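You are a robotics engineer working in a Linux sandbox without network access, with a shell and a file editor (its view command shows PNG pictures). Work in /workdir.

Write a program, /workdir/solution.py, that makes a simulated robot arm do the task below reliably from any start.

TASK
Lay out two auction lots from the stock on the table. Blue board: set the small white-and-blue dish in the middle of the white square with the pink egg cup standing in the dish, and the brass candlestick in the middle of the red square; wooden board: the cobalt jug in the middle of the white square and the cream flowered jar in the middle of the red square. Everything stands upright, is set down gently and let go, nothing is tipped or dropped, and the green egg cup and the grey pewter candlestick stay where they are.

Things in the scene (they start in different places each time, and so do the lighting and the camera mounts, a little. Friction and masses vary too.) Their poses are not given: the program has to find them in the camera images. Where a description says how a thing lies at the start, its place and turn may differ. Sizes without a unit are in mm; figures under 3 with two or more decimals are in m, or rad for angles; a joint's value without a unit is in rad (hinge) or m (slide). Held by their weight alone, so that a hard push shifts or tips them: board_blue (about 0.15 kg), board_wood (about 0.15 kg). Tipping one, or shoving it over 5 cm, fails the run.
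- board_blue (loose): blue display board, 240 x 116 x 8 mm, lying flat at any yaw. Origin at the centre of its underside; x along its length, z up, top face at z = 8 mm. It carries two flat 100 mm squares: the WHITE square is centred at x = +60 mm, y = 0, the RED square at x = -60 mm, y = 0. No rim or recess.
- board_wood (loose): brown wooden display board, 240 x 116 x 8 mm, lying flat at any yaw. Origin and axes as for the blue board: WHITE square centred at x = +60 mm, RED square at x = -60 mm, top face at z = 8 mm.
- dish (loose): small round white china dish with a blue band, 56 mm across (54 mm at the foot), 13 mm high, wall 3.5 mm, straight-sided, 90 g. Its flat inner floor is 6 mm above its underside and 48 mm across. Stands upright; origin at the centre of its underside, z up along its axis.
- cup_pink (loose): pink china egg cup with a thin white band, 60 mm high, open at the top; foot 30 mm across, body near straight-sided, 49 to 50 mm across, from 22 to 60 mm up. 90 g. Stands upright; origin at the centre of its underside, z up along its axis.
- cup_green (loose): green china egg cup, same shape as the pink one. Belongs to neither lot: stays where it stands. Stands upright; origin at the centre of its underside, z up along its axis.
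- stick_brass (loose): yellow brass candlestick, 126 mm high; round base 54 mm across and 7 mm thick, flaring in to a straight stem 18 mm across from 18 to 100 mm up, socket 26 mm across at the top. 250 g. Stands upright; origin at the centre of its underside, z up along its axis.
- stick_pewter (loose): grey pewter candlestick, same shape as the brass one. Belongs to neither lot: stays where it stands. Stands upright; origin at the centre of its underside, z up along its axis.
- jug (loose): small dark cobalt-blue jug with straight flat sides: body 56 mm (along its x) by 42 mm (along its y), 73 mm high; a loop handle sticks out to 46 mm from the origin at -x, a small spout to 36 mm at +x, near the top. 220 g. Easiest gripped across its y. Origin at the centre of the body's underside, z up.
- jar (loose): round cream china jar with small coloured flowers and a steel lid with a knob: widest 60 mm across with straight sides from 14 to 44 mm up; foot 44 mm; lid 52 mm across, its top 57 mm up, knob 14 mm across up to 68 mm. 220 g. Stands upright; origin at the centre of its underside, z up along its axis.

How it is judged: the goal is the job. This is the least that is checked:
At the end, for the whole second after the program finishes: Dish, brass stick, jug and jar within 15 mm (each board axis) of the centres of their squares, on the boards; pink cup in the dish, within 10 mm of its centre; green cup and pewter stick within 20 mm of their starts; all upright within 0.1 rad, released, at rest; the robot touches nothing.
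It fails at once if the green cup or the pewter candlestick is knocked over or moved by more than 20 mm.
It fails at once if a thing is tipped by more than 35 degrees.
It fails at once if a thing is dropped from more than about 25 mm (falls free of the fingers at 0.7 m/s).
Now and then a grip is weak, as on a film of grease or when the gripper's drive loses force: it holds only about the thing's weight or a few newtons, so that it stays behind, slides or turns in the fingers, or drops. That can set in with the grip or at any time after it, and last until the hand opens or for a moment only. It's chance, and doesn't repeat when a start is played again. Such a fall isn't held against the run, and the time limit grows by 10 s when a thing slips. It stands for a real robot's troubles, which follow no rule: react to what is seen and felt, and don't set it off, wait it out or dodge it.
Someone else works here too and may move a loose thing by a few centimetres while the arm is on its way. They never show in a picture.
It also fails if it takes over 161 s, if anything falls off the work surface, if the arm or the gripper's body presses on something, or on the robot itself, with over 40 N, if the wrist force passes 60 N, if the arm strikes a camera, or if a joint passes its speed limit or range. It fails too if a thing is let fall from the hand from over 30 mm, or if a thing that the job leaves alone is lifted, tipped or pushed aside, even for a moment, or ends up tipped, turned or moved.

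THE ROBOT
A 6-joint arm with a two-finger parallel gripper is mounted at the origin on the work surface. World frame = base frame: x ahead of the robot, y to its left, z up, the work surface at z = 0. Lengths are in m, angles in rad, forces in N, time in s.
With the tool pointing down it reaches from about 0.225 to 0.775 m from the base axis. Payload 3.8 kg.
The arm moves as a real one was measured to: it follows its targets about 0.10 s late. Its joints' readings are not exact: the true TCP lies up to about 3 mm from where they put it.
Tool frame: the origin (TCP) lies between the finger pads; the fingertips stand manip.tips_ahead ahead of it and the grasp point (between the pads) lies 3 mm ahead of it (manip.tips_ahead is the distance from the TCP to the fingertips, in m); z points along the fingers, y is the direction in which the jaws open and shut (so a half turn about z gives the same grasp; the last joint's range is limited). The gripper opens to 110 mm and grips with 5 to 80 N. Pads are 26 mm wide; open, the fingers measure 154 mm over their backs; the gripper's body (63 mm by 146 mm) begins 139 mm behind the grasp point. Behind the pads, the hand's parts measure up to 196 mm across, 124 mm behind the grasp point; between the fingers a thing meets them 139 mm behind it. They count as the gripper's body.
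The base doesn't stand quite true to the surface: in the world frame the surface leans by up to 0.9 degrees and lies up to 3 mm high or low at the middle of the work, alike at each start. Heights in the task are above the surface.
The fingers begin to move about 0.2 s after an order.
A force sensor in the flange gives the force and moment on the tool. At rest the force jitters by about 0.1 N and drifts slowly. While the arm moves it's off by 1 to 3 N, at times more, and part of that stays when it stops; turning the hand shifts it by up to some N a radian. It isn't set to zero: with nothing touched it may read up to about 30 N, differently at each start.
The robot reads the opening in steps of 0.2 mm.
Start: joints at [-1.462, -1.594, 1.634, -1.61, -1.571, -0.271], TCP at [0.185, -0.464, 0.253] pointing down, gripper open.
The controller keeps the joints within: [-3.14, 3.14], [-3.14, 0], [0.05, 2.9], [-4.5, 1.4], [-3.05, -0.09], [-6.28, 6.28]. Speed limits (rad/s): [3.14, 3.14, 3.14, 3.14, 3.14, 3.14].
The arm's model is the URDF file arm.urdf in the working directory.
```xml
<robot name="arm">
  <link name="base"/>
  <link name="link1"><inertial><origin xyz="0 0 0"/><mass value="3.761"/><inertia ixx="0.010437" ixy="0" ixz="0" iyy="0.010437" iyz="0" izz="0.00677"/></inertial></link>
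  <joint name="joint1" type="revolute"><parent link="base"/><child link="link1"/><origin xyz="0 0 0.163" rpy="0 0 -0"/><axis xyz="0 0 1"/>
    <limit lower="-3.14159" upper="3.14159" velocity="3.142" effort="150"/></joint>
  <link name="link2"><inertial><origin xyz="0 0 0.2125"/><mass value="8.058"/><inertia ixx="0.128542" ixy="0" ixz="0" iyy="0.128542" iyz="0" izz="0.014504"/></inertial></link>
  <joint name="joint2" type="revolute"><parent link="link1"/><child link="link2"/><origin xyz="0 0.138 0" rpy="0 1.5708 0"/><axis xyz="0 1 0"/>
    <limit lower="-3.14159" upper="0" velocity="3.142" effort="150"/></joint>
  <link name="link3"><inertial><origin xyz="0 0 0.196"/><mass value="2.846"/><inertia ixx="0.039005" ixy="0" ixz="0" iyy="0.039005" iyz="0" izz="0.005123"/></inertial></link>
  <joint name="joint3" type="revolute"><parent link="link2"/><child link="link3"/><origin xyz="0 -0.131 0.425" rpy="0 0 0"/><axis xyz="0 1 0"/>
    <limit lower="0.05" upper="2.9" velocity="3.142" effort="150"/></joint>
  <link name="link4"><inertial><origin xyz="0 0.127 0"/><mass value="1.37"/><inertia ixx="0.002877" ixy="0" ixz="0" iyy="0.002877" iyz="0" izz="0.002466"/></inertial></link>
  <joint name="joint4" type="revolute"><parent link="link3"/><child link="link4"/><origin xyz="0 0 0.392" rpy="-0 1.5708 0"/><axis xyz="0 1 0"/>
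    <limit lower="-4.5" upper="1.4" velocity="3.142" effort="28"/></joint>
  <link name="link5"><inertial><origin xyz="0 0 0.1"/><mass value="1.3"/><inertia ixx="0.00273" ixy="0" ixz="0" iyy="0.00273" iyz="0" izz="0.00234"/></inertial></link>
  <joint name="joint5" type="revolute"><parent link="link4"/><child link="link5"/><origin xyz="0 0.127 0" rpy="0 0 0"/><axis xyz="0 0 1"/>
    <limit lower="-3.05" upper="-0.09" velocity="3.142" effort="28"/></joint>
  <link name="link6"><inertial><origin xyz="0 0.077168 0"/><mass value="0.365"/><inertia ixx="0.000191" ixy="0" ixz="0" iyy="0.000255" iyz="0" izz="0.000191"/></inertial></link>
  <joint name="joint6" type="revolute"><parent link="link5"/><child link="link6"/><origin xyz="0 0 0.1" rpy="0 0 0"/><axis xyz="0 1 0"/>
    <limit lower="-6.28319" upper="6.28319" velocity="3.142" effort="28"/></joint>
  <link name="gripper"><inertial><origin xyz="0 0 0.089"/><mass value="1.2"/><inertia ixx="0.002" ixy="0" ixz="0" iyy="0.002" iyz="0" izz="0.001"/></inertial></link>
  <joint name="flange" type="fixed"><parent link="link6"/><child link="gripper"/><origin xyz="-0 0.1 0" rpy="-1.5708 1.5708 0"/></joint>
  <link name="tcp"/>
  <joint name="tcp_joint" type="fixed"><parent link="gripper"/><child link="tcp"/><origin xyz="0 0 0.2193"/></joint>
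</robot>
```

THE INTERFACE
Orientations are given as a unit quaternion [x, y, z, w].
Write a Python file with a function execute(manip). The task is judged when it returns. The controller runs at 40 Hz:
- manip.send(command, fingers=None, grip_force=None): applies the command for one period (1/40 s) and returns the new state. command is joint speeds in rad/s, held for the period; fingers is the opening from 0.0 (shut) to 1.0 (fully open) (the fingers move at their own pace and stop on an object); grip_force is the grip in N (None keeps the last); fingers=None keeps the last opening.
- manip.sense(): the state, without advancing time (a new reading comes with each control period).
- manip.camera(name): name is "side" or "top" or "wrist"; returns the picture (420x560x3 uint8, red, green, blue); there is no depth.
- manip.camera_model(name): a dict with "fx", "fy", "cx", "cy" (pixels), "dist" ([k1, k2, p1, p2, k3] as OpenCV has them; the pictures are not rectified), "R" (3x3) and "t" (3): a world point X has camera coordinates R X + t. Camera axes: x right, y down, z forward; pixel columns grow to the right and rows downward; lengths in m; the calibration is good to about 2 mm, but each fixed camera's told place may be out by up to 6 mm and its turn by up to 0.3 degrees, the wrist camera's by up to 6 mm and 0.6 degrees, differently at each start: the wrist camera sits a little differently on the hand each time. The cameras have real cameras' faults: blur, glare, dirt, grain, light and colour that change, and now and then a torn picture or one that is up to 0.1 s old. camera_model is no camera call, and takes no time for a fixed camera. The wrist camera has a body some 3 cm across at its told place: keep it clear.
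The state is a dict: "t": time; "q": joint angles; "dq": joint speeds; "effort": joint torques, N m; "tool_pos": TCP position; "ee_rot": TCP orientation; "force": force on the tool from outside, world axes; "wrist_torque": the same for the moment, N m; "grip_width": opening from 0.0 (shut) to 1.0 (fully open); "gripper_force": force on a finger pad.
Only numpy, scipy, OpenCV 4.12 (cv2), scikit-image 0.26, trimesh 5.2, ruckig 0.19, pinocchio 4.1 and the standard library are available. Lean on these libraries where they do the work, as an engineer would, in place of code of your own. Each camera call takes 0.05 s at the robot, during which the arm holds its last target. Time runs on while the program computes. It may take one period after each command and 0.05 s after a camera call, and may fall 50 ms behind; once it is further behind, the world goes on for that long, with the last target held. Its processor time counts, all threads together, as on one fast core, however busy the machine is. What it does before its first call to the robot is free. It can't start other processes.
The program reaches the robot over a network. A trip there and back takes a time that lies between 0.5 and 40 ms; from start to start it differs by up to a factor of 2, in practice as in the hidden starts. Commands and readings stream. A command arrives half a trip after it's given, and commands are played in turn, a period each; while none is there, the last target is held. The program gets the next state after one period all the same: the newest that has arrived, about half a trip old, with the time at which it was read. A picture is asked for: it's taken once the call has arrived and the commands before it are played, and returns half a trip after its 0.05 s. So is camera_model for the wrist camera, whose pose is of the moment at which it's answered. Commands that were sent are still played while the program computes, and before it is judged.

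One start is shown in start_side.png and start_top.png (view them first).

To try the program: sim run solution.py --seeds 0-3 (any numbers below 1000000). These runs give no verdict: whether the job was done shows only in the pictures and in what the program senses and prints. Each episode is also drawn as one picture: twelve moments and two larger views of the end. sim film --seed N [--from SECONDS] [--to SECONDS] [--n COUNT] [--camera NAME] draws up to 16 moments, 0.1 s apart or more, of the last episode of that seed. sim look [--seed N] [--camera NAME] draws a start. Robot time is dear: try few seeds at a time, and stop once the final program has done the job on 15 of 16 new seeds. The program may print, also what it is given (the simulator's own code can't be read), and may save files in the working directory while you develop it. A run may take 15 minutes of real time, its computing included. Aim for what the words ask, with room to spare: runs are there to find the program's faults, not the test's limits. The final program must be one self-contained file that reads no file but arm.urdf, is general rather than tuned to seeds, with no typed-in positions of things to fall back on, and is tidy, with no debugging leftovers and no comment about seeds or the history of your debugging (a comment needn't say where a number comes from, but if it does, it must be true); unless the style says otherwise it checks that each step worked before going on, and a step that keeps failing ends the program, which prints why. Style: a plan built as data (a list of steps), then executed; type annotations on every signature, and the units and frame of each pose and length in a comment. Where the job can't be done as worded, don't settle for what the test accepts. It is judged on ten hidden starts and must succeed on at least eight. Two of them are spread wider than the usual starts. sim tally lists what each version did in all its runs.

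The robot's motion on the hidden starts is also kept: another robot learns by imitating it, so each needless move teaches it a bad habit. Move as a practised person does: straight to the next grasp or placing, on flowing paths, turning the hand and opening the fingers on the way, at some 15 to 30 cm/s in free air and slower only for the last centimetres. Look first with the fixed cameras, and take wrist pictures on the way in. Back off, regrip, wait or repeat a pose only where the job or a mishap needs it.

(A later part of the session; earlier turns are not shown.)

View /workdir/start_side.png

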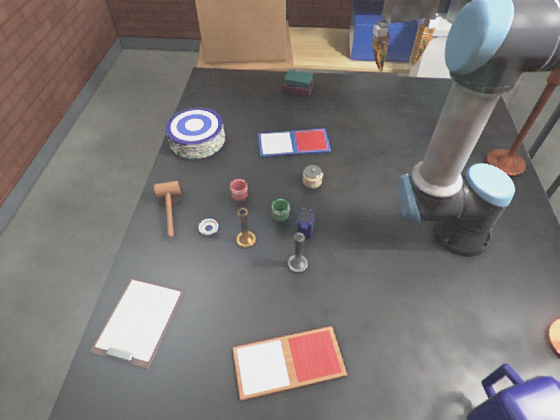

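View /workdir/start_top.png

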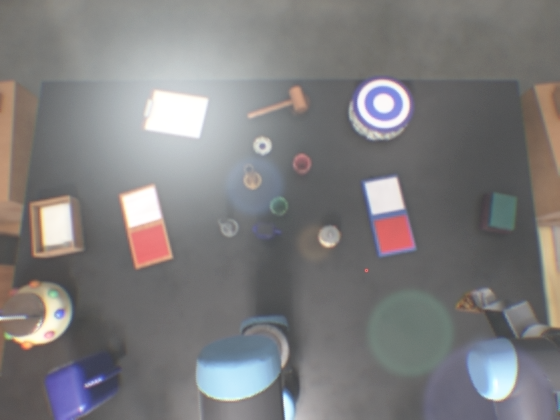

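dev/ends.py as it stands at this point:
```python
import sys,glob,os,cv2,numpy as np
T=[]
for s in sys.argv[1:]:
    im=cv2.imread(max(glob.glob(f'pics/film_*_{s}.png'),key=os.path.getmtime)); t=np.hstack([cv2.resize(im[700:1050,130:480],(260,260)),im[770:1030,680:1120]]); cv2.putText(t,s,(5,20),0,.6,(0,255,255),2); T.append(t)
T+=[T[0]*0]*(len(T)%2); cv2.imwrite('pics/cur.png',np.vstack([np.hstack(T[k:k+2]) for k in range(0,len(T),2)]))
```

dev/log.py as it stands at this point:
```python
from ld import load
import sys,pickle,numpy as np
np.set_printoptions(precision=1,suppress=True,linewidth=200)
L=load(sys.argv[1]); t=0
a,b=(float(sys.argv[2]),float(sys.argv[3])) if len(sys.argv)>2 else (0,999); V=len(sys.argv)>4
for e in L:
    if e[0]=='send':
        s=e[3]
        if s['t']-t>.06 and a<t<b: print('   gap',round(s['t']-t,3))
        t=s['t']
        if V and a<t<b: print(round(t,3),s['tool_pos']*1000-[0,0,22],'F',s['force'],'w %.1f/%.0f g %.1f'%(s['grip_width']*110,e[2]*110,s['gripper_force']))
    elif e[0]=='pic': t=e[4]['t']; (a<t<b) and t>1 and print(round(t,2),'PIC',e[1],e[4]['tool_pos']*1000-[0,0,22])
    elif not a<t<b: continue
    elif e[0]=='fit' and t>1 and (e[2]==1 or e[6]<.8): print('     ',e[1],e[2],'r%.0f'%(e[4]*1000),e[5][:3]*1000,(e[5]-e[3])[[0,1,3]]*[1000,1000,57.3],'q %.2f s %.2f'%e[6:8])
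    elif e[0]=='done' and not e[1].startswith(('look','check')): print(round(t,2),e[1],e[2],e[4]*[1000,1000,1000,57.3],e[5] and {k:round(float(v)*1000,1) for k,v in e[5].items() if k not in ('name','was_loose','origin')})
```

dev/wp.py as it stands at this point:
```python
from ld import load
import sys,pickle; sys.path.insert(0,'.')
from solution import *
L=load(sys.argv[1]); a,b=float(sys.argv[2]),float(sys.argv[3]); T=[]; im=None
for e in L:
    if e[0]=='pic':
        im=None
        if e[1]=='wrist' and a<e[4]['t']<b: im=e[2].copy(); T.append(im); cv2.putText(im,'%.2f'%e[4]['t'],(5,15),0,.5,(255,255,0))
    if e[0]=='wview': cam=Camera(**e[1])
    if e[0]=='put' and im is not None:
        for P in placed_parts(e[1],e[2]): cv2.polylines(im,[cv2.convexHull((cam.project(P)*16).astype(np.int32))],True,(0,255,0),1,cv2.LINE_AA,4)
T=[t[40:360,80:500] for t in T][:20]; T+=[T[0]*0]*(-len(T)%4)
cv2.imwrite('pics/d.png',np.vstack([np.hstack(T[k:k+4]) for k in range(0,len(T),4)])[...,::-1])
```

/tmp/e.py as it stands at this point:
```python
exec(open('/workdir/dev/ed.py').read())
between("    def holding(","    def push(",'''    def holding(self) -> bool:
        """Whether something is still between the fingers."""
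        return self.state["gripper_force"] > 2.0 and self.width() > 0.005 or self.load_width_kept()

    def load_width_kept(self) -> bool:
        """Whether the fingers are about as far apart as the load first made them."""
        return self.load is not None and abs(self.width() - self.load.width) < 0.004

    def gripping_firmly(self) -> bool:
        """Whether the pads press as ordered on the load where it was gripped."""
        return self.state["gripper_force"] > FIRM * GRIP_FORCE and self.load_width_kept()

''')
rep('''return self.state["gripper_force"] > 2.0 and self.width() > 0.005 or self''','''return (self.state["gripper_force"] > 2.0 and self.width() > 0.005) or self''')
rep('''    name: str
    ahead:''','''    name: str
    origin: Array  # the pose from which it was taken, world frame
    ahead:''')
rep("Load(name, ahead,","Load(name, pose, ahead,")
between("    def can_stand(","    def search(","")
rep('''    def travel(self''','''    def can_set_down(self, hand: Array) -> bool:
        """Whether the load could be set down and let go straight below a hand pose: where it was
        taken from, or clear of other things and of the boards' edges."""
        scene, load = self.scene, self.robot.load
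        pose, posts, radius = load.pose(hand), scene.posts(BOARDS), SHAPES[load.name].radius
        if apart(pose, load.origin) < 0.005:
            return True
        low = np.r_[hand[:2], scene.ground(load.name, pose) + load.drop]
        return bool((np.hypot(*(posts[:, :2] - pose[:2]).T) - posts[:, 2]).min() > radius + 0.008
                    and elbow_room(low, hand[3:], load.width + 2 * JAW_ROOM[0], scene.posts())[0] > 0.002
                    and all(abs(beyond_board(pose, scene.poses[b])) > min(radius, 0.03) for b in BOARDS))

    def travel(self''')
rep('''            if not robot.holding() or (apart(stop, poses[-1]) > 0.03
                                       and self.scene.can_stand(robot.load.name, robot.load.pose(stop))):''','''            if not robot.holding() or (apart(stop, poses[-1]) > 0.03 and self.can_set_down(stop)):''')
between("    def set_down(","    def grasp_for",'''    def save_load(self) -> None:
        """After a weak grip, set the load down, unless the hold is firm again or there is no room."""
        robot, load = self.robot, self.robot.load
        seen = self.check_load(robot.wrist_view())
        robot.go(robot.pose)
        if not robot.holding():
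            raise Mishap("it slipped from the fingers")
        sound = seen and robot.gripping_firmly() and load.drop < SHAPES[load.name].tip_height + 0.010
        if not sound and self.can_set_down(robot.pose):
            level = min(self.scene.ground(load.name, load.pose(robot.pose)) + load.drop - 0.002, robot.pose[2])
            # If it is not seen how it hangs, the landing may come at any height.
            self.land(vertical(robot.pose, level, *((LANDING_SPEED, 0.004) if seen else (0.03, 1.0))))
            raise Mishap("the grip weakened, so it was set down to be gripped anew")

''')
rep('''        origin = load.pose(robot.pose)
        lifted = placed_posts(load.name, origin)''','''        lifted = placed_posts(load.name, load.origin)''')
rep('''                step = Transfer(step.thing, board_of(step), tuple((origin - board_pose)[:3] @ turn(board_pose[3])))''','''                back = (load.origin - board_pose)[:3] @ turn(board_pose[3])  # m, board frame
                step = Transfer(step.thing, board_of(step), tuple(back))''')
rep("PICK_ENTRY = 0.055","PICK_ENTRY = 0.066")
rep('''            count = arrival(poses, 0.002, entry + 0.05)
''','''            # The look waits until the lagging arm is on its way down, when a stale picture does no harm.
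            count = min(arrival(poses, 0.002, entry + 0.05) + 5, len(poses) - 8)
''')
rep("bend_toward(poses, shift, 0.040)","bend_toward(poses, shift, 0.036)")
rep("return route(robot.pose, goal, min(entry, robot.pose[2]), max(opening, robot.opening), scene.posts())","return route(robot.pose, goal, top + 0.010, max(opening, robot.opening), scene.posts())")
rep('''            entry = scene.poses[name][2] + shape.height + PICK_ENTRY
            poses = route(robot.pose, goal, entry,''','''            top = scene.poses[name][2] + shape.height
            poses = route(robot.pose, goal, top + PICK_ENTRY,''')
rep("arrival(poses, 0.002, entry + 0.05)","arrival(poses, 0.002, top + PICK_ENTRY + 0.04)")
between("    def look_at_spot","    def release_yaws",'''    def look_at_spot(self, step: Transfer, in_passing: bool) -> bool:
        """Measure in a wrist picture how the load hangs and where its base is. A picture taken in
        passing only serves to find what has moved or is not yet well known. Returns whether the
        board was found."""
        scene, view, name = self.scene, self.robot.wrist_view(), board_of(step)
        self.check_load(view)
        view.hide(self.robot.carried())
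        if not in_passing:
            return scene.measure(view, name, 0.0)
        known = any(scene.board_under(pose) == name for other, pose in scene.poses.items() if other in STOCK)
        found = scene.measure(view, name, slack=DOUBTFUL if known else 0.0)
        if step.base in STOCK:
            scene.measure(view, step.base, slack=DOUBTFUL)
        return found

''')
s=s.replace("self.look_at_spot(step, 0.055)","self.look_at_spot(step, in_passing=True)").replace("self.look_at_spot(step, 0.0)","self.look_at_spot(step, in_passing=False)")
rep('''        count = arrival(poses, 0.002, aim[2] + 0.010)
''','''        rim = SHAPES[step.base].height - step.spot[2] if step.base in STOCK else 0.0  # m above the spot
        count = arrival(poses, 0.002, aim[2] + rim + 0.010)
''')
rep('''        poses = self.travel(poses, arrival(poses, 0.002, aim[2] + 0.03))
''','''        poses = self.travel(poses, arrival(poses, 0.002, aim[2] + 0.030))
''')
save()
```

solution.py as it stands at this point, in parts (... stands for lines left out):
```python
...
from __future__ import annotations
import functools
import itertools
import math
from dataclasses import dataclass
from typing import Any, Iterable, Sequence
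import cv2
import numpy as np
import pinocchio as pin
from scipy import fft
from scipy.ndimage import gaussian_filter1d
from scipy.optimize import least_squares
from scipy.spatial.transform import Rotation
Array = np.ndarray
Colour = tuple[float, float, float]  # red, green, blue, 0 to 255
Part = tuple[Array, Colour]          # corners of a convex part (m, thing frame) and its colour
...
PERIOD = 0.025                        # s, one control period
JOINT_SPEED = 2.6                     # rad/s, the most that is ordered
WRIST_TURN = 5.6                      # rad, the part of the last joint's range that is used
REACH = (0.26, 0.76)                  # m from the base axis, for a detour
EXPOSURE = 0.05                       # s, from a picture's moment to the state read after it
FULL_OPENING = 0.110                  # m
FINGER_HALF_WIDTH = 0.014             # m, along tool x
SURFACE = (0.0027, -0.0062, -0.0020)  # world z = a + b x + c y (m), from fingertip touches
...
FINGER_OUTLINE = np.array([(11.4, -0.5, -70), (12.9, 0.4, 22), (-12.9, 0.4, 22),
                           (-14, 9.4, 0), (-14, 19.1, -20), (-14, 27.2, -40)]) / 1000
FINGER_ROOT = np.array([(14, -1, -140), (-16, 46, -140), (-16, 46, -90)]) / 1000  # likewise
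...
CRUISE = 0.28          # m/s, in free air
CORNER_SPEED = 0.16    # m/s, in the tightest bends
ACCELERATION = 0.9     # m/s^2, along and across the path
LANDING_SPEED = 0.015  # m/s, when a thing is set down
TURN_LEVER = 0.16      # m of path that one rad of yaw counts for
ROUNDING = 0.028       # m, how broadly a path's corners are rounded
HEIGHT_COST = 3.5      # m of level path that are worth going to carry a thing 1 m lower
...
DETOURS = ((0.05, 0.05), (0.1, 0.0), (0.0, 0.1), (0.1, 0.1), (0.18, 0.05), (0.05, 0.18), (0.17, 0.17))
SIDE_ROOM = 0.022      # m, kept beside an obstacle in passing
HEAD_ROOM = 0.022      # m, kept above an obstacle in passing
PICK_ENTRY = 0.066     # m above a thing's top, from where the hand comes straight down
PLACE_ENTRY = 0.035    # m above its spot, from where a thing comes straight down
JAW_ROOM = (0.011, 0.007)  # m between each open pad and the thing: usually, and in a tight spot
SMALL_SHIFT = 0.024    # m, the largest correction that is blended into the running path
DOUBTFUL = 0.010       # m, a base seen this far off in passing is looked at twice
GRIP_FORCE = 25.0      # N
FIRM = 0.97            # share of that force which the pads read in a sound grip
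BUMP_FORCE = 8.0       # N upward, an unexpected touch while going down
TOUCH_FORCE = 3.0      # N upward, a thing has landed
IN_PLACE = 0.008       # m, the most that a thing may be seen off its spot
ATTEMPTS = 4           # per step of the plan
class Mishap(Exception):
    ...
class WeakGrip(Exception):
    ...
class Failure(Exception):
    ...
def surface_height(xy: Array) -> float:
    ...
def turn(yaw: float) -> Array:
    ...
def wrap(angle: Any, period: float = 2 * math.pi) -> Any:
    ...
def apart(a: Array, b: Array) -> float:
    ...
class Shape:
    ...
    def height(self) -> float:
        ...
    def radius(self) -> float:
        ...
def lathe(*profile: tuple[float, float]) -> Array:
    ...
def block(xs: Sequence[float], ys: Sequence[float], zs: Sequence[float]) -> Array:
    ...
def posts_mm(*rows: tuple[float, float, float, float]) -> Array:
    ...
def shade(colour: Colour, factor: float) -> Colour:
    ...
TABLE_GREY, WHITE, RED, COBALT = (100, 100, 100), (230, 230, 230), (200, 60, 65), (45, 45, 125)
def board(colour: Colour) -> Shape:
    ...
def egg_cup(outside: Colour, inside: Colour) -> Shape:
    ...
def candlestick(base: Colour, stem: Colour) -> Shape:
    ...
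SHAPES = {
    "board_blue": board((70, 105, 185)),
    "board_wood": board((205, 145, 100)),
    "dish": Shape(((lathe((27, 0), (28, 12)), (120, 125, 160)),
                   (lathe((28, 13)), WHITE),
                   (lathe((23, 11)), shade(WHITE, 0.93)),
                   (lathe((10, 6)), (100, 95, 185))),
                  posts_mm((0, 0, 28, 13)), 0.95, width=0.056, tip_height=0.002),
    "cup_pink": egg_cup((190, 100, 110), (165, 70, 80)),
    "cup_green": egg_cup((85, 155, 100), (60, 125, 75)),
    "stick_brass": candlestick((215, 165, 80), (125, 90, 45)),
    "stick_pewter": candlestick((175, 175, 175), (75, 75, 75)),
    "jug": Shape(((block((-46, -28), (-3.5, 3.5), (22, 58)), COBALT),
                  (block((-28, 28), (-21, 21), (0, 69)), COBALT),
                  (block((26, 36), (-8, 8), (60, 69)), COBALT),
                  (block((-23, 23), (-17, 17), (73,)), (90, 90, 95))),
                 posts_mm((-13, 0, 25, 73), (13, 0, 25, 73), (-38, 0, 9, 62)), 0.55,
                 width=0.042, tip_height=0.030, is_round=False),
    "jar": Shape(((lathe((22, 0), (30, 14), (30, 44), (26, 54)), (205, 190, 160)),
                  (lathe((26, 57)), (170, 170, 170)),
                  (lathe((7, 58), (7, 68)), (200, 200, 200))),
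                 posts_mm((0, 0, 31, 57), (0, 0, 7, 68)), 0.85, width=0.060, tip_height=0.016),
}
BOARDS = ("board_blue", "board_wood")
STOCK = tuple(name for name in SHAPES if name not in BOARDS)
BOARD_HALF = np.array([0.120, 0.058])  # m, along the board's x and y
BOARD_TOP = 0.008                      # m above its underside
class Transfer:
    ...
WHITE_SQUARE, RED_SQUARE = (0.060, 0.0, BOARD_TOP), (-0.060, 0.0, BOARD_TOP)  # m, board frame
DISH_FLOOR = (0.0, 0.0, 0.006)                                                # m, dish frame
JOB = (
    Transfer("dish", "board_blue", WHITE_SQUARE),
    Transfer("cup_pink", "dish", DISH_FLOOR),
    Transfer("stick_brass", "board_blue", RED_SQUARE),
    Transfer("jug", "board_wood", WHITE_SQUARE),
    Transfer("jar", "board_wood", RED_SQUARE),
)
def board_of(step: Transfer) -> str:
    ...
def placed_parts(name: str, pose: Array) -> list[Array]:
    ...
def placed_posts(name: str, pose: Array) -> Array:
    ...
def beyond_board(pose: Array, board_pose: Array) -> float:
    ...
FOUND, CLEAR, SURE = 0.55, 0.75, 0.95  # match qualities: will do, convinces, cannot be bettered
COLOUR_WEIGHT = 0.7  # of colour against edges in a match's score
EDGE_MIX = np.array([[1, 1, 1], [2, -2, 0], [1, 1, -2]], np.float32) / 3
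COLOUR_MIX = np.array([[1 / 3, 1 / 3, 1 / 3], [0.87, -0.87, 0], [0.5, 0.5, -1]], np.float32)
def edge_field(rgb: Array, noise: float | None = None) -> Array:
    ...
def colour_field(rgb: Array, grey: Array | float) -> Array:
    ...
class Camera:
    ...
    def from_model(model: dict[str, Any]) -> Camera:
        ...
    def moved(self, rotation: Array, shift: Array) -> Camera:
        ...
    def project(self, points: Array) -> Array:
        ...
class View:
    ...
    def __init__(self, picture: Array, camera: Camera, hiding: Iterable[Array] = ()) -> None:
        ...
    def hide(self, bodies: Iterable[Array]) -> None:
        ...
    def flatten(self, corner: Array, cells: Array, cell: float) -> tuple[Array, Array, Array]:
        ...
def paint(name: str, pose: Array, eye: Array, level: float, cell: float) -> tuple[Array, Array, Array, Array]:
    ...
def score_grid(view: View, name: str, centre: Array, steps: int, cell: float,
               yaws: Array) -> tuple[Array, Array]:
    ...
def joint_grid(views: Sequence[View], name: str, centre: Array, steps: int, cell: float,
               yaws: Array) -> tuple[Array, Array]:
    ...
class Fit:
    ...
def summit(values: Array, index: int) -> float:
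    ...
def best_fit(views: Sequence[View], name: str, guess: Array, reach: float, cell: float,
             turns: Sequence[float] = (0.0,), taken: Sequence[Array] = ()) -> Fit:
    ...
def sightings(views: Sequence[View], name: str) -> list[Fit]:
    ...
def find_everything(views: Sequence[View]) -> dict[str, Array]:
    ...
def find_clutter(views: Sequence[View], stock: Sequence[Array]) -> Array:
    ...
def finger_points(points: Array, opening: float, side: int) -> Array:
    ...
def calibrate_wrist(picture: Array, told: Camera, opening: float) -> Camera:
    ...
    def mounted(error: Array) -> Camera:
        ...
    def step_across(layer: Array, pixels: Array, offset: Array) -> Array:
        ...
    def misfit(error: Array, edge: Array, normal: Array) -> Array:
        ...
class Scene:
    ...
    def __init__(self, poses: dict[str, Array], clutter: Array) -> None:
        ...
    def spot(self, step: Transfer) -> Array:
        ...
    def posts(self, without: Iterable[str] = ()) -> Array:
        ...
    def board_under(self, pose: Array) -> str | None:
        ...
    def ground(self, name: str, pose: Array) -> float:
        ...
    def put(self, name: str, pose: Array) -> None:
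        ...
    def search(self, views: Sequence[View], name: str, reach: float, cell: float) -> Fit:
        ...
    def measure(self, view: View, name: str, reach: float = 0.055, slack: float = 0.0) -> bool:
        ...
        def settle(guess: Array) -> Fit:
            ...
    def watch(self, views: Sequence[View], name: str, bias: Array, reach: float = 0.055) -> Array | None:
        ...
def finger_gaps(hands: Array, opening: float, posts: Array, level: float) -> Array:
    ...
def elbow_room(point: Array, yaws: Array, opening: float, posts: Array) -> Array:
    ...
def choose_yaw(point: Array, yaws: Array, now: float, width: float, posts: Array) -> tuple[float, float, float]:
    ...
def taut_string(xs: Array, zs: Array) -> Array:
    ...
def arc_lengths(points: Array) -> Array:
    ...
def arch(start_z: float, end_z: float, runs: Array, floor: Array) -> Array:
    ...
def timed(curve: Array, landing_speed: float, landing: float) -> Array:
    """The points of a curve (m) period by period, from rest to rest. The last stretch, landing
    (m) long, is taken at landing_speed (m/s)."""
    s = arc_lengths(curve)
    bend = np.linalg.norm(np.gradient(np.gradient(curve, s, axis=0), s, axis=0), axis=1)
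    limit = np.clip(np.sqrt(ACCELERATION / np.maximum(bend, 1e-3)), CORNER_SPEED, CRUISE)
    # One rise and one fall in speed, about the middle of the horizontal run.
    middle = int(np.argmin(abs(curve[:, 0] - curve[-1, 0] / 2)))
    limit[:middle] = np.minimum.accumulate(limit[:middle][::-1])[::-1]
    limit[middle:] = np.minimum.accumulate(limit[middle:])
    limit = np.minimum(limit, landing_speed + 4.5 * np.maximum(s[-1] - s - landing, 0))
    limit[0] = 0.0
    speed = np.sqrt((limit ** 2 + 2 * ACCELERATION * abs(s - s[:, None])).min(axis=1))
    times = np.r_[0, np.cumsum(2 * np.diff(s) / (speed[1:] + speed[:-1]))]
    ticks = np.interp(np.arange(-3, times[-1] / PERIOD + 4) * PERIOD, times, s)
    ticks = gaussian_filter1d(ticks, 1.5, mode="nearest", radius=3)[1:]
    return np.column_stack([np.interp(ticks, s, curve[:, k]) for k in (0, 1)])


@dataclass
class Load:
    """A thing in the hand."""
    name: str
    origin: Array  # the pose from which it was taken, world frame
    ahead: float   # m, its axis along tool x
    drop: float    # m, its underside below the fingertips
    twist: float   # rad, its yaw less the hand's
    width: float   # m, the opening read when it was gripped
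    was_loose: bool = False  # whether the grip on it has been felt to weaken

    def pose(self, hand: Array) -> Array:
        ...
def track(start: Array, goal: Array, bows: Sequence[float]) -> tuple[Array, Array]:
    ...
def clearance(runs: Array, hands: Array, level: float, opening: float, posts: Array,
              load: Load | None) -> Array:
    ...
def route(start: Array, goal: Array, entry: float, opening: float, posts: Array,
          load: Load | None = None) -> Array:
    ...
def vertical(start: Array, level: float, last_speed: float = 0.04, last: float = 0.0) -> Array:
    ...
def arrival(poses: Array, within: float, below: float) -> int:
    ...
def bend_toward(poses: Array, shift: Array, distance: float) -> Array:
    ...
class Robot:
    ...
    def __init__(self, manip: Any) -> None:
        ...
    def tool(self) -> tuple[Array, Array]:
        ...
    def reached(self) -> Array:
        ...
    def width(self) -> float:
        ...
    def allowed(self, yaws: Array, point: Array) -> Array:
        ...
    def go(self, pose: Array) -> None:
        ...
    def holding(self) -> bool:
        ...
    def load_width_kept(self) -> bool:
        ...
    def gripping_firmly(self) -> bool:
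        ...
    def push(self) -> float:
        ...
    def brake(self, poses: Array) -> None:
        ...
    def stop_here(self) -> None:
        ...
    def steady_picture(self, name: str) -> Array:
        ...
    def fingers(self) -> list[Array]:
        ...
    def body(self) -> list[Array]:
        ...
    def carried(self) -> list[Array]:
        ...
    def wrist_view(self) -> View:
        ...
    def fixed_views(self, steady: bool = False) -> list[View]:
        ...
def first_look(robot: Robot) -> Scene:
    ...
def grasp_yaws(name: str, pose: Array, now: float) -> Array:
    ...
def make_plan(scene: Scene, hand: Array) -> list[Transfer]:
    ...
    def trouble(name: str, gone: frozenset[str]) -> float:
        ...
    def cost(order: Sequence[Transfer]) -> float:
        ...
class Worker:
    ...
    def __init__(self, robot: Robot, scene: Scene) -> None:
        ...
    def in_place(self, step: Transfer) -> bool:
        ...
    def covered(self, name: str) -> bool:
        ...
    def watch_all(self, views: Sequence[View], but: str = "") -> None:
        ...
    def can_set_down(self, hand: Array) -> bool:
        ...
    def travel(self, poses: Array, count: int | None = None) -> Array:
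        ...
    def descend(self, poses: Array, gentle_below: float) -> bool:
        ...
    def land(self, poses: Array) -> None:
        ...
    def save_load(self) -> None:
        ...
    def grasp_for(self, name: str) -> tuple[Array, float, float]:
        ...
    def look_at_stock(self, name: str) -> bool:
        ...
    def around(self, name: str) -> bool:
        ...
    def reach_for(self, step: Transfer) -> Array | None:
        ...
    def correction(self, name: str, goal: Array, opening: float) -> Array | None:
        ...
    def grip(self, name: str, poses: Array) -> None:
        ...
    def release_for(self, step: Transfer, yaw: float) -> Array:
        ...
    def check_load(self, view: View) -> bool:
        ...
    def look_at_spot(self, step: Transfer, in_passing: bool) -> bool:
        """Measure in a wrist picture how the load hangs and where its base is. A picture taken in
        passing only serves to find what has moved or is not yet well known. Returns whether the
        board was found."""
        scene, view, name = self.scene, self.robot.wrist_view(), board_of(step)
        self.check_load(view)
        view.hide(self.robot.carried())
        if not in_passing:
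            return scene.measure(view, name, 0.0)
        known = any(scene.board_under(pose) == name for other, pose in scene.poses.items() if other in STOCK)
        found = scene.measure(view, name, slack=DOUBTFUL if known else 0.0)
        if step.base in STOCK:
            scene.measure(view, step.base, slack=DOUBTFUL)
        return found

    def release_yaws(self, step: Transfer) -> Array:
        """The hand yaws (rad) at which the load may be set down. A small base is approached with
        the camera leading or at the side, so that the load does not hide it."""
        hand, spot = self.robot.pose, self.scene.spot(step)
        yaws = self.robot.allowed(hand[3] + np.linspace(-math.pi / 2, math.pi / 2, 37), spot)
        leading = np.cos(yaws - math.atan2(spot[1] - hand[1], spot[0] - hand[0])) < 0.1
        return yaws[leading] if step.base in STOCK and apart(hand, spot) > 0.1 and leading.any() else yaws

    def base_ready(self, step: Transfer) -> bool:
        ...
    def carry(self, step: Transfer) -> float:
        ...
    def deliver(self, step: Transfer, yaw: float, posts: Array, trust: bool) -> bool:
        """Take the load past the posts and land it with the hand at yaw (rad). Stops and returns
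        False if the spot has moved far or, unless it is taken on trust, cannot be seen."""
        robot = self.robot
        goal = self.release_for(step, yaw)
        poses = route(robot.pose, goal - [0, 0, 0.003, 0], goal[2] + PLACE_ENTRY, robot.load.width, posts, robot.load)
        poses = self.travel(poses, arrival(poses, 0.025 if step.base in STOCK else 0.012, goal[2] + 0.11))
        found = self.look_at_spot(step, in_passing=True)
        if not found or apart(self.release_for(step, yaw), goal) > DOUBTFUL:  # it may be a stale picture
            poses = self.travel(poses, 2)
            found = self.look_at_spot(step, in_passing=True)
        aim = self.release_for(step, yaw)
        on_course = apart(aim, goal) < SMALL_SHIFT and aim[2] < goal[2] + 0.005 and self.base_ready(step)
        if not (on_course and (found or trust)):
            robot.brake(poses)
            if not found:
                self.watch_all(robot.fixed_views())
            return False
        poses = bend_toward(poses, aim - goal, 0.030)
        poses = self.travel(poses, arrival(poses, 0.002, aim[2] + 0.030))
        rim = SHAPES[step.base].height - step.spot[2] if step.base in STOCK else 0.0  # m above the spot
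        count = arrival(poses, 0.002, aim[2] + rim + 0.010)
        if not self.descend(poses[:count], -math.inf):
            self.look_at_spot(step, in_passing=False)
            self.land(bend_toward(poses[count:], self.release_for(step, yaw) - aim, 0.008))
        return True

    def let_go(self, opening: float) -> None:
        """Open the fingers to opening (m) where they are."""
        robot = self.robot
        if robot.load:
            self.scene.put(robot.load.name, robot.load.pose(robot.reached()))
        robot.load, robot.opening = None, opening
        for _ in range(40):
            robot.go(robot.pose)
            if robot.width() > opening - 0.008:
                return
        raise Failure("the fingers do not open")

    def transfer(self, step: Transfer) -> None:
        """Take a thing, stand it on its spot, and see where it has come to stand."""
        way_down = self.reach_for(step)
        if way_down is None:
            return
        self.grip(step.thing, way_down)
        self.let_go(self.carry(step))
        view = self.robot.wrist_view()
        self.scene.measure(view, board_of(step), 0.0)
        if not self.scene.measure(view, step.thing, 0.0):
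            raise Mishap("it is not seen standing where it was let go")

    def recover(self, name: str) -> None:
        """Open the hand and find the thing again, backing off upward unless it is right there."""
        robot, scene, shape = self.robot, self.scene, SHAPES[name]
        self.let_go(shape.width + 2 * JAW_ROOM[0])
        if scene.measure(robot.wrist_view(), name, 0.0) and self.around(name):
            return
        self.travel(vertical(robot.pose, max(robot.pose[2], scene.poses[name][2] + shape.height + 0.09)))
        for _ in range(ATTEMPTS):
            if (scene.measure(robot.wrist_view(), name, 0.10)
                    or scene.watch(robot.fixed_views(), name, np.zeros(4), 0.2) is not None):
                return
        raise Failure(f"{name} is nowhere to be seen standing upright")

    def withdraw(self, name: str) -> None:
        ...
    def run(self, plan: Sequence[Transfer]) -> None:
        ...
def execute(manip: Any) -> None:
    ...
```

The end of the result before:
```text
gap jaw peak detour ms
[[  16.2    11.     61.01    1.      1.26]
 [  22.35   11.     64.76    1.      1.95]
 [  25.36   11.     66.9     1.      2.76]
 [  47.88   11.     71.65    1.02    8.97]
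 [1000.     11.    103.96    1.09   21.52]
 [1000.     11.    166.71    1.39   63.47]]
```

```bash
cd /workdir; cat > dev/inj.py <<'E'

# ---- fault injection (development only)
_st={'n':0,'k':0}
_go=Robot.go; _send=_Rec.send
def _g(self,p):
    _st['k']=_st['k']+1 if self.load else 0
    if _st['k']==1: _st['n']+=1
    _st['name']=self.load and self.load.name; _go(self,p)
Robot.go=_g
def _s(s,c,fingers=None,grip_force=None):
    if MODE=='weak' and _st['n'] in (1,3,5) and _st['k']>45: grip_force=7.
    if MODE=='drop' and _st['name'] in ('jar','dish') and _st['name'] not in _st and _st['k']>30:
        fingers=.7
        if _st['k']>33: _st[_st['name']]=1
    return _send(s,c,fingers,grip_force)
_Rec.send=_s
if MODE=='belief':
    _fl=first_look
    def first_look(r):
        s=_fl(r); s.poses['board_wood']=s.poses['board_wood']+[.025,-.02,0,.15]; s.poses['jug']=s.poses['jug']+[-.02,.025,0,.6]; return s
    _wa=Worker.watch_all
    Worker.watch_all=lambda s,v,but='':_wa(s,v,but) if not but else None
    _tr=Worker.transfer
    def _t(s,step):
        if step.thing=='dish' and 'd' not in _st:
            _st['d']=1; _tr(s,Transfer('dish','board_blue',(.06,.02,.008))); s.scene.put('dish',np.r_[s.scene.spot(step),0])
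        else: _tr(s,step)
    Worker.transfer=_t
E
for m in weak:26 drop:27 belief:28; do (cat solution.py dev/rec.py; echo "MODE='${m%:*}'"; cat dev/inj.py) > dev/run_${m%:*}.py; sim run dev/run_${m%:*}.py --seeds ${m#*:} | grep -v drawn; done; python dev/ends.py 26 27 28
```

View /workdir/pics/cur.png

```text
seed 26: ran (41.63 s, 0.47 s of it while the program computed)
  peaks (forces smoothed over 0.04 s; joint_speed as a share of its limit): {'wrist_N': 8.26, 'joint_speed': 0.22}
  printed:
    jug: the grip weakened, so it was set down to be gripped anew
    jar: the grip weakened, so it was set down to be gripped anew
    dish: the grip weakened, so it was set down to be gripped anew
    Both lots are laid out. Seen off their spots (mm): jug 2.4, jar 3.1, dish 0.3, cup_pink 5.4, stick_brass 1.4
    log 206661
1 run
seed 27: ran (15.4 s, 0.47 s of it while the program computed)
  peaks (forces smoothed over 0.04 s; joint_speed as a share of its limit): {'wrist_N': 6.57, 'joint_speed': 0.19}; upsets: ['dish was moved 32 mm at 3.9 s']
  printed:
    jar: it slipped from the fingers
    Stopped: jar is nowhere to be seen standing upright
    log 425663
1 run
seed 28: ran (37.78 s, 0.72 s of it while the program computed)
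  peaks (forces smoothed over 0.04 s; joint_speed as a share of its limit): {'wrist_N': 15.4, 'joint_speed': 0.44}
  printed:
    cup_pink: it is not seen standing where it was let go
    Both lots are laid out. Seen off their spots (mm): jug 0.7, stick_brass 0.7, dish 0.0, jar 0.7, cup_pink 0.2
    log 969809
1 run
```

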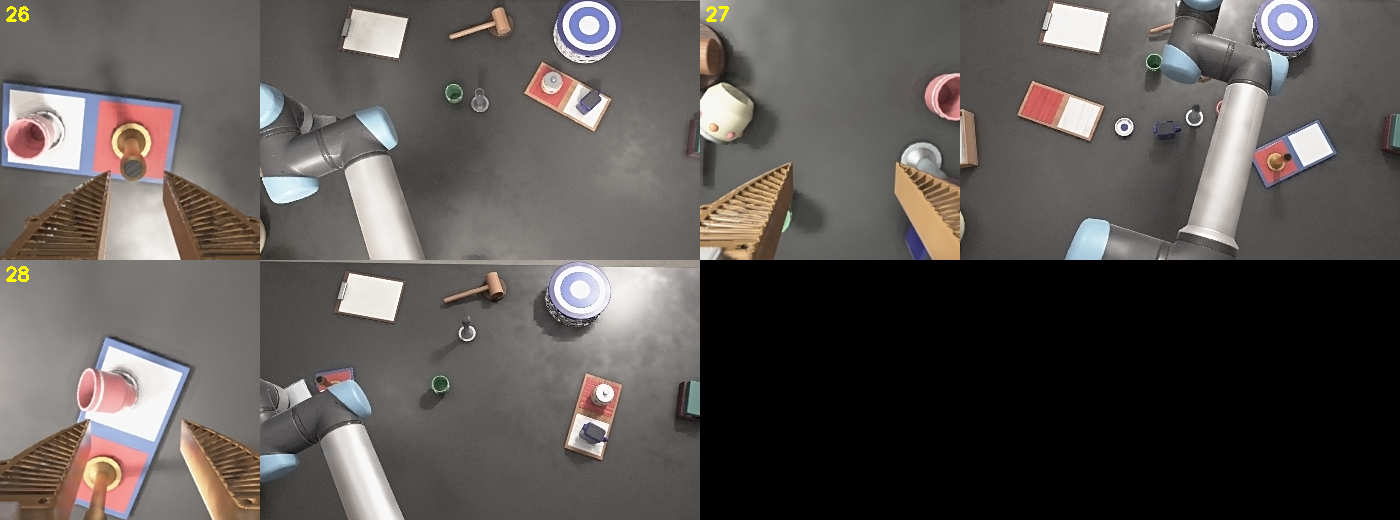

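```bash
cd /workdir; python dev/log.py 969809 | awk '/grip cup_pink/{p=1} p' | head -60; echo; python dev/log.py 206661 | awk '/carry dish/{p=1} p' | grep -E 'dish|cup_pink|blue|PIC w' | head -70;  python dev/wp.py 969809 30 38
```

View /workdir/pics/d.png

```text
31.1 grip cup_pink [658.9 -86.5  23.8  60.8] {'ahead': 1.2, 'drop': 25.0, 'twist': 0.0, 'width': 47.1}
33.73 PIC wrist [395.4 347.7  94.1]
      cup_pink 1 r8 [394.9 335.8  69.8] [ 0.9 -0.9  0. ] q 0.78 s 0.61
      cup_pink 1 r5 [398.8 339.9  59.8] [4.8 3.2 0. ] q 0.64 s 0.66
      cup_pink 1 r5 [398.8 341.5  49.8] [4.8 4.8 0. ] q 0.53 s 0.70
      cup_pink 1 r5 [398.8 340.6  39.8] [4.8 4.  0. ] q 0.32 s 0.72
      board_blue 1 r10 [470.4 405.4  -1. ] [ 6.7 10.  -2.3] q 0.42 s 0.48
      board_blue 1 r10 [469.2 414.3  -1. ] [-1.2  9.   2.3] q 0.54 s 0.48
      board_blue 1 r10 [469.1 414.1  -1. ] [-0.1 -0.2 -0.4] q 0.56 s 0.48
      board_blue 1 r55 [467.8 414.7  -1. ] [ 4.1 19.3 -0.1] q 0.54 s 0.42
      dish 1 r10 [419.7 413.    7.4] [9.6 9.6 0. ] q 0.05 s 0.09
      dish 1 r10 [426.9 408.1   7.4] [ 7.3 -4.9  0. ] q 0.20 s 0.14
      dish 1 r10 [426.9 408.1   7.4] [-0.  0.  0.] q 0.19 s 0.14
      dish 1 r55 [379.1 418.4   7.4] [-30.9  15.1   0. ] q 0.36 s 0.32
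   gap 0.083
33.88 PIC wrist [398.1 361.5  91.6]
      cup_pink 1 r8 [398.9 356.7  67.7] [ 0.9 -1.3  0. ] q 0.74 s 0.61
      cup_pink 1 r5 [401.4 358.6  57.7] [3.4 0.6 0. ] q 0.62 s 0.65
      cup_pink 1 r5 [402.8 361.4  47.7] [4.8 3.4 0. ] q 0.48 s 0.69
      cup_pink 1 r5 [402.8 360.5  37.7] [4.8 2.6 0. ] q 0.32 s 0.71
      board_blue 1 r10 [462.7 404.1  -1. ] [ -6.4 -10.    2.3] q 0.38 s 0.50
      board_blue 1 r10 [464.3 394.1  -1. ] [  1.7 -10.   -2.3] q 0.62 s 0.50
      board_blue 1 r10 [464.3 394.5  -1. ] [-0.1  0.3  0.7] q 0.62 s 0.50
      board_blue 1 r55 [463.  395.1  -1. ] [ -6.1 -19.1   0.7] q 0.62 s 0.46
      dish 1 r10 [397.9 373.4   7.4] [-7.5 -9.6  0. ] q 0.33 s 0.27
      dish 1 r10 [392.5 363.8   7.4] [-5.4 -9.6  0. ] q 0.37 s 0.45
      dish 1 r10 [386.3 356.2   7.4] [-6.1 -7.6  0. ] q 0.54 s 0.60
      dish 1 r55 [386.2 355.8   7.4] [-19.2 -27.3   0. ] q 0.61 s 0.59
   gap 0.083
34.27 PIC wrist [403.7 380.6  61.5]
      cup_pink 1 r8 [404.8 380.3  42.1] [ 0.4 -0.   0. ] q 0.27 s 0.61
      cup_pink 1 r5 [409.3 383.4  32.1] [4.8 3.1 0. ] q 0.19 s 0.66
      cup_pink 1 r5 [409.3 384.2  22.1] [4.8 3.9 0. ] q 0.02 s 0.69
      cup_pink 1 r5 [409.3 385.1  12.1] [4.8 4.8 0. ] q -0.17 s 0.73
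      board_blue 1 r10 [463.6 395.   -1. ] [-0.7  0.6  0.2] q 0.65 s 0.49
34.59 carry cup_pink [403.9 382.7  44.6  30.8] {'ahead': 1.2, 'drop': 25.0, 'twist': 0.0, 'width': 47.1}
34.87 let_go 0.0690849773755656 [403.7 382.6  45.1  30.8] None
34.92 PIC wrist [403.7 382.6  45. ]
      board_blue 1 r10 [463.9 395.3  -1. ] [ 0.3  0.2 -0. ] q 0.70 s 0.57
      cup_pink 1 r10 [408.4 383.7  13.4] [3.3 0.1 0. ] q 0.28 s 0.95
      cup_pink 1 r10 [408.  383.7  13.4] [-0.4  0.   0. ] q 0.28 s 0.95
34.94 let_go 0.07200000000000001 [403.7 382.6  45.   30.8] None
34.99 PIC wrist [403.7 382.6  45. ]
      cup_pink 1 r10 [410.2 374.6  13.4] [ 5.  -8.9  0. ] q 0.29 s 0.84
      cup_pink 1 r10 [409.7 375.5  13.4] [-0.5  0.9  0. ] q 0.28 s 0.84
36.02 PIC wrist [403.8 382.7 163.1]
      cup_pink 1 r10 [413.3 374.   13.4] [ 8.1 -9.6  0. ] q -0.12 s 1.00
      cup_pink 1 r10 [413.3 364.4  13.4] [ 0.1 -9.6  0. ] q 0.03 s 1.00
      cup_pink 1 r10 [413.9 358.8  13.4] [ 0.6 -5.6  0. ] q 0.07 s 0.98
      cup_pink 1 r100 [486.4 384.9  13.4] [81.3  1.3  0. ] q 0.53 s 0.65
36.08 PIC side [403.7 382.6 163.4]
36.12 PIC top [403.7 382.6 163.4]
      cup_pink 2 r15 [406.1 368.6  13.4] [  0.9 -15.    0. ] q 0.76 s 0.69
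36.12 recover cup_pink [403.7 382.6 163.4  30.8] None
36.2 PIC side [403.7 382.6 163.4]
36.25 PIC top [403.7 382.6 163.4]
      cup_pink 2 r15 [406.2 374.8  13.4] [  4.1 -15.    0. ] q 0.64 s 0.75
      jug 2 r15 [ 394.9 -350.2    9. ] [ 2.  -0.2  0. ] q 0.63 s 1.00
      jar 2 r15 [ 510.3 -386.5    8.3] [2.6 2.5 0. ] q 0.76 s 2.00
36.25 withdraw cup_pink [403.7 382.6 163.4  30.8] None

25.91 carry dish [483.6 459.5   8.1 167.2] {'ahead': 3.3, 'drop': 1.6, 'twist': 0.0, 'width': 49.9}
26.23 PIC wrist [483.6 459.5   8.3]
      board_blue 1 r10 [465.  402.5  -1. ] [0.1 0.2 0.2] q 0.96 s 0.52
      dish 1 r10 [480.  460.3   6.8] [-0.3 -0.1  0. ] q 0.87 s 0.94
28.83 PIC wrist [455.7 -58.4 108.5]
      cup_pink 1 r10 [453.7 -61.6  -0. ] [-2.  -2.3  0. ] q 1.33 s 1.00
      cup_pink 1 r10 [453.8 -61.4  -0. ] [0.1 0.2 0. ] q 1.33 s 1.00
28.83 reach_for cup_pink [455.9 -57.7 116.  167.1] None
      dish 2 r15 [481.1 460.7   6.8] [-1.2 -0.3  0. ] q 0.42 s 2.00
      dish 2 r55 [480.9 461.    6.8] [0.9 0.7 0. ] q 0.40 s 2.00
29.87 PIC wrist [453.8 -61.4  25. ]
      cup_pink 1 r10 [454.4 -61.9   0. ] [ 0.6 -0.5  0. ] q 0.79 s 0.60
29.89 grip cup_pink [453.8 -61.4  25.  167.2] {'ahead': -0.7, 'drop': 25.0, 'twist': 0.0, 'width': 46.5}
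32.22 PIC wrist [477.8 424.9  97.1]
      cup_pink 1 r8 [477.3 413.   72.9] [-0.7  0.   0. ] q 1.35 s 0.61
      board_blue 1 r10 [466.8 411.4  -1. ] [1.8 9.  0.2] q 1.06 s 0.61
      board_blue 1 r10 [466.8 411.3  -1. ] [-0.  -0.1  0. ] q 1.08 s 0.61
      dish 1 r10 [482.  469.2   6.8] [2.  8.8 0. ] q 0.93 s 0.78
      dish 1 r10 [481.9 469.3   6.8] [-0.1  0.2  0. ] q 0.93 s 0.78
      dish 1 r55 [482.7 468.4   6.8] [2.6 8.1 0. ] q 0.99 s 0.75
32.62 PIC wrist [479.1 459.1  60.1]
      cup_pink 1 r8 [479.3 458.5  40.6] [-0.5  0.3  0. ] q 1.35 s 0.61
      board_blue 1 r10 [466.9 407.2  -1. ] [ 1.9  4.7 -0.2] q 0.90 s 0.63
      board_blue 1 r10 [467.  407.2  -1. ] [ 0.1  0.  -0.1] q 0.91 s 0.62
33.27 carry cup_pink [481.8 465.2  37.4 172.2] {'ahead': -0.7, 'drop': 25.0, 'twist': 0.0, 'width': 46.5}
33.59 PIC wrist [481.6 465.1  37.5]
      board_blue 1 r10 [464.8 402.4  -1. ] [-2.2 -4.8  0.3] q 0.84 s 0.64
      board_blue 1 r10 [464.8 402.3  -1. ] [ 0.  -0.1  0. ] q 0.86 s 0.64
      cup_pink 1 r10 [482.3 465.4  12.8] [2.5 5.1 0. ] q 1.15 s 0.90
      cup_pink 1 r10 [482.2 465.1  12.8] [-0.1 -0.3  0. ] q 1.16 s 0.90
35.44 PIC wrist [542.3 200.4 173.6]
      cup_pink 2 r15 [484.9 466.3  12.8] [-1.   1.8  0. ] q 0.79 s 2.00
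36.62 PIC wrist [544.  200.3  68.8]
37.85 PIC wrist [463.6 326.2 131.6]
      board_blue 1 r10 [468.3 402.3  -1. ] [ 3.5 -0.   0. ] q 0.84 s 0.77
      board_blue 1 r10 [468.3 402.3  -1. ] [-0.  0. -0.] q 0.85 s 0.77
      board_blue 1 r55 [468.8 402.6  -1. ] [ 4.   0.3 -0.7] q 0.93 s 0.75
38.27 PIC wrist [452.3 343.3  90.1]
      board_blue 1 r10 [467.9 401.6  -1. ] [ 3.1 -0.7 -0.2] q 0.80 s 0.82
      board_blue 1 r10 [467.8 401.6  -1. ] [-0.1 -0.  -0. ] q 0.83 s 0.82
39.1 PIC wrist [455.  343.2  77. ]
      board_blue 1 r10 [467.5 401.8  -1. ] [-0.3  0.3  0.2] q 0.80 s 0.81
```

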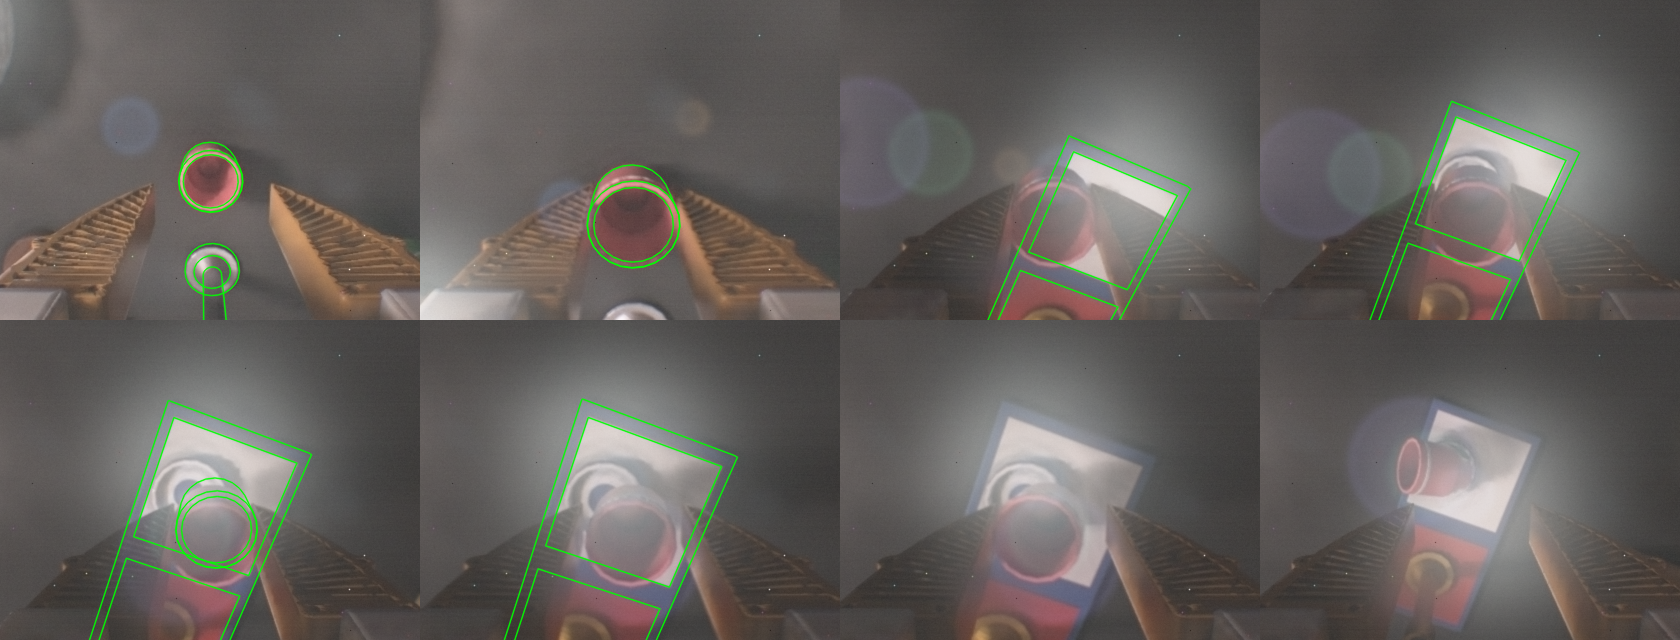

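```bash
cd /workdir; cat > /tmp/e.py <<'E'
exec(open('/workdir/dev/ed.py').read())
between("        if not in_passing:","    def release_yaws",'''        known = any(scene.board_under(pose) == name for other, pose in scene.poses.items() if other in STOCK)
        found = scene.measure(view, name, slack=DOUBTFUL * known) if in_passing else scene.measure(view, name, 0.0)
        if step.base in STOCK:
            scene.measure(view, step.base, slack=DOUBTFUL)
        return found

''')
between("        rim = SHAPES[step.base]","    def let_go",'''        count = arrival(poses, 0.002, aim[2] + 0.010)
        if not self.descend(poses[:count], -math.inf):
            self.look_at_spot(step, in_passing=False)
            shift = self.release_for(step, yaw) - aim
            if math.hypot(shift[0], shift[1]) > (0.005 if step.base in STOCK else 0.015):
                robot.brake(poses[count:])
                return False
            self.land(bend_toward(poses[count:], shift, 0.008))
        return self.check_landing(step)

    def check_landing(self, step: Transfer) -> bool:
        """Whether the load may be let go where it has landed. If it was felt too high up on a
        base with a rim, lift it and look whether the base has moved or the load has slid."""
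        robot, scene, load = self.robot, self.scene, self.robot.load
        early = robot.reached()[2] - self.release_for(step, robot.pose[3])[2]  # m
        load.landed_true = abs(early) < 0.004 and not load.was_loose
        if early < 0.004 or step.base in BOARDS:
            return True
        self.travel(vertical(robot.pose, robot.pose[2] + 0.10))
        view, before = robot.wrist_view(), scene.poses[step.base]
        view.hide(robot.carried())
        if not scene.measure(view, step.base):
            self.watch_all(robot.fixed_views())
        elif apart(scene.poses[step.base], before) < 0.005:
            load.drop += early
        return False

''')
rep('''    was_loose: bool = False  # whether the grip on it has been felt to weaken
''','''    was_loose: bool = False    # the grip on it has been felt to weaken
    landed_true: bool = False  # it has been felt to land, firmly held, at the height expected
''')
rep('''        self.let_go(self.carry(step))
        view = self.robot.wrist_view()''','''        load = self.robot.load
        self.let_go(self.carry(step))
        view = self.robot.wrist_view()''')
rep('''        if not self.scene.measure(view, step.thing, 0.0):
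            raise Mishap("it is not seen standing where it was let go")
''','''        if not self.scene.measure(view, step.thing, 0.0):
            if not load.landed_true:
                raise Mishap("it is not seen standing where it was let go")
            print(f"{step.thing}: felt to land as it should, but too faint in the picture to confirm")
''')
between('''            if (scene.measure(robot.wrist_view(), name, 0.10)''','''        raise Failure(f"{name} is nowhere''','''            if scene.measure(robot.wrist_view(), name, 0.10):
                return
            before = scene.poses[name]
            scene.watch(robot.fixed_views(), name, np.zeros(4), 0.2)
            if apart(scene.poses[name], before) > 0.03:  # the next approach will look closely
                return
''')
save()
E
python /tmp/e.py; (cat solution.py dev/rec.py; echo "MODE='belief'"; cat dev/inj.py) > dev/run_belief.py; sim run dev/run_belief.py --seeds 28,29 | grep -v drawn; python dev/ends.py 28 29
```

View /workdir/pics/cur.png

```text
seed 28: ran (54.9 s, 0.69 s of it while the program computed)
  peaks (forces smoothed over 0.04 s; joint_speed as a share of its limit): {'wrist_N': 11.53, 'joint_speed': 0.44}
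  printed:
    cup_pink: felt to land as it should, but too faint in the picture to confirm
    Both lots are laid out. Seen off their spots (mm): jug 0.7, stick_brass 0.7, dish 5.6, jar 0.8, cup_pink 0.1
    log 642041
seed 29: ran (48.85 s, 0.44 s of it while the program computed)
  peaks (forces smoothed over 0.04 s; joint_speed as a share of its limit): {'wrist_N': 12.37, 'joint_speed': 0.35}
  printed:
    Both lots are laid out. Seen off their spots (mm): stick_brass 0.3, dish 0.1, jar 1.3, cup_pink 0.5, jug 0.4
    log 534196
2 run
```

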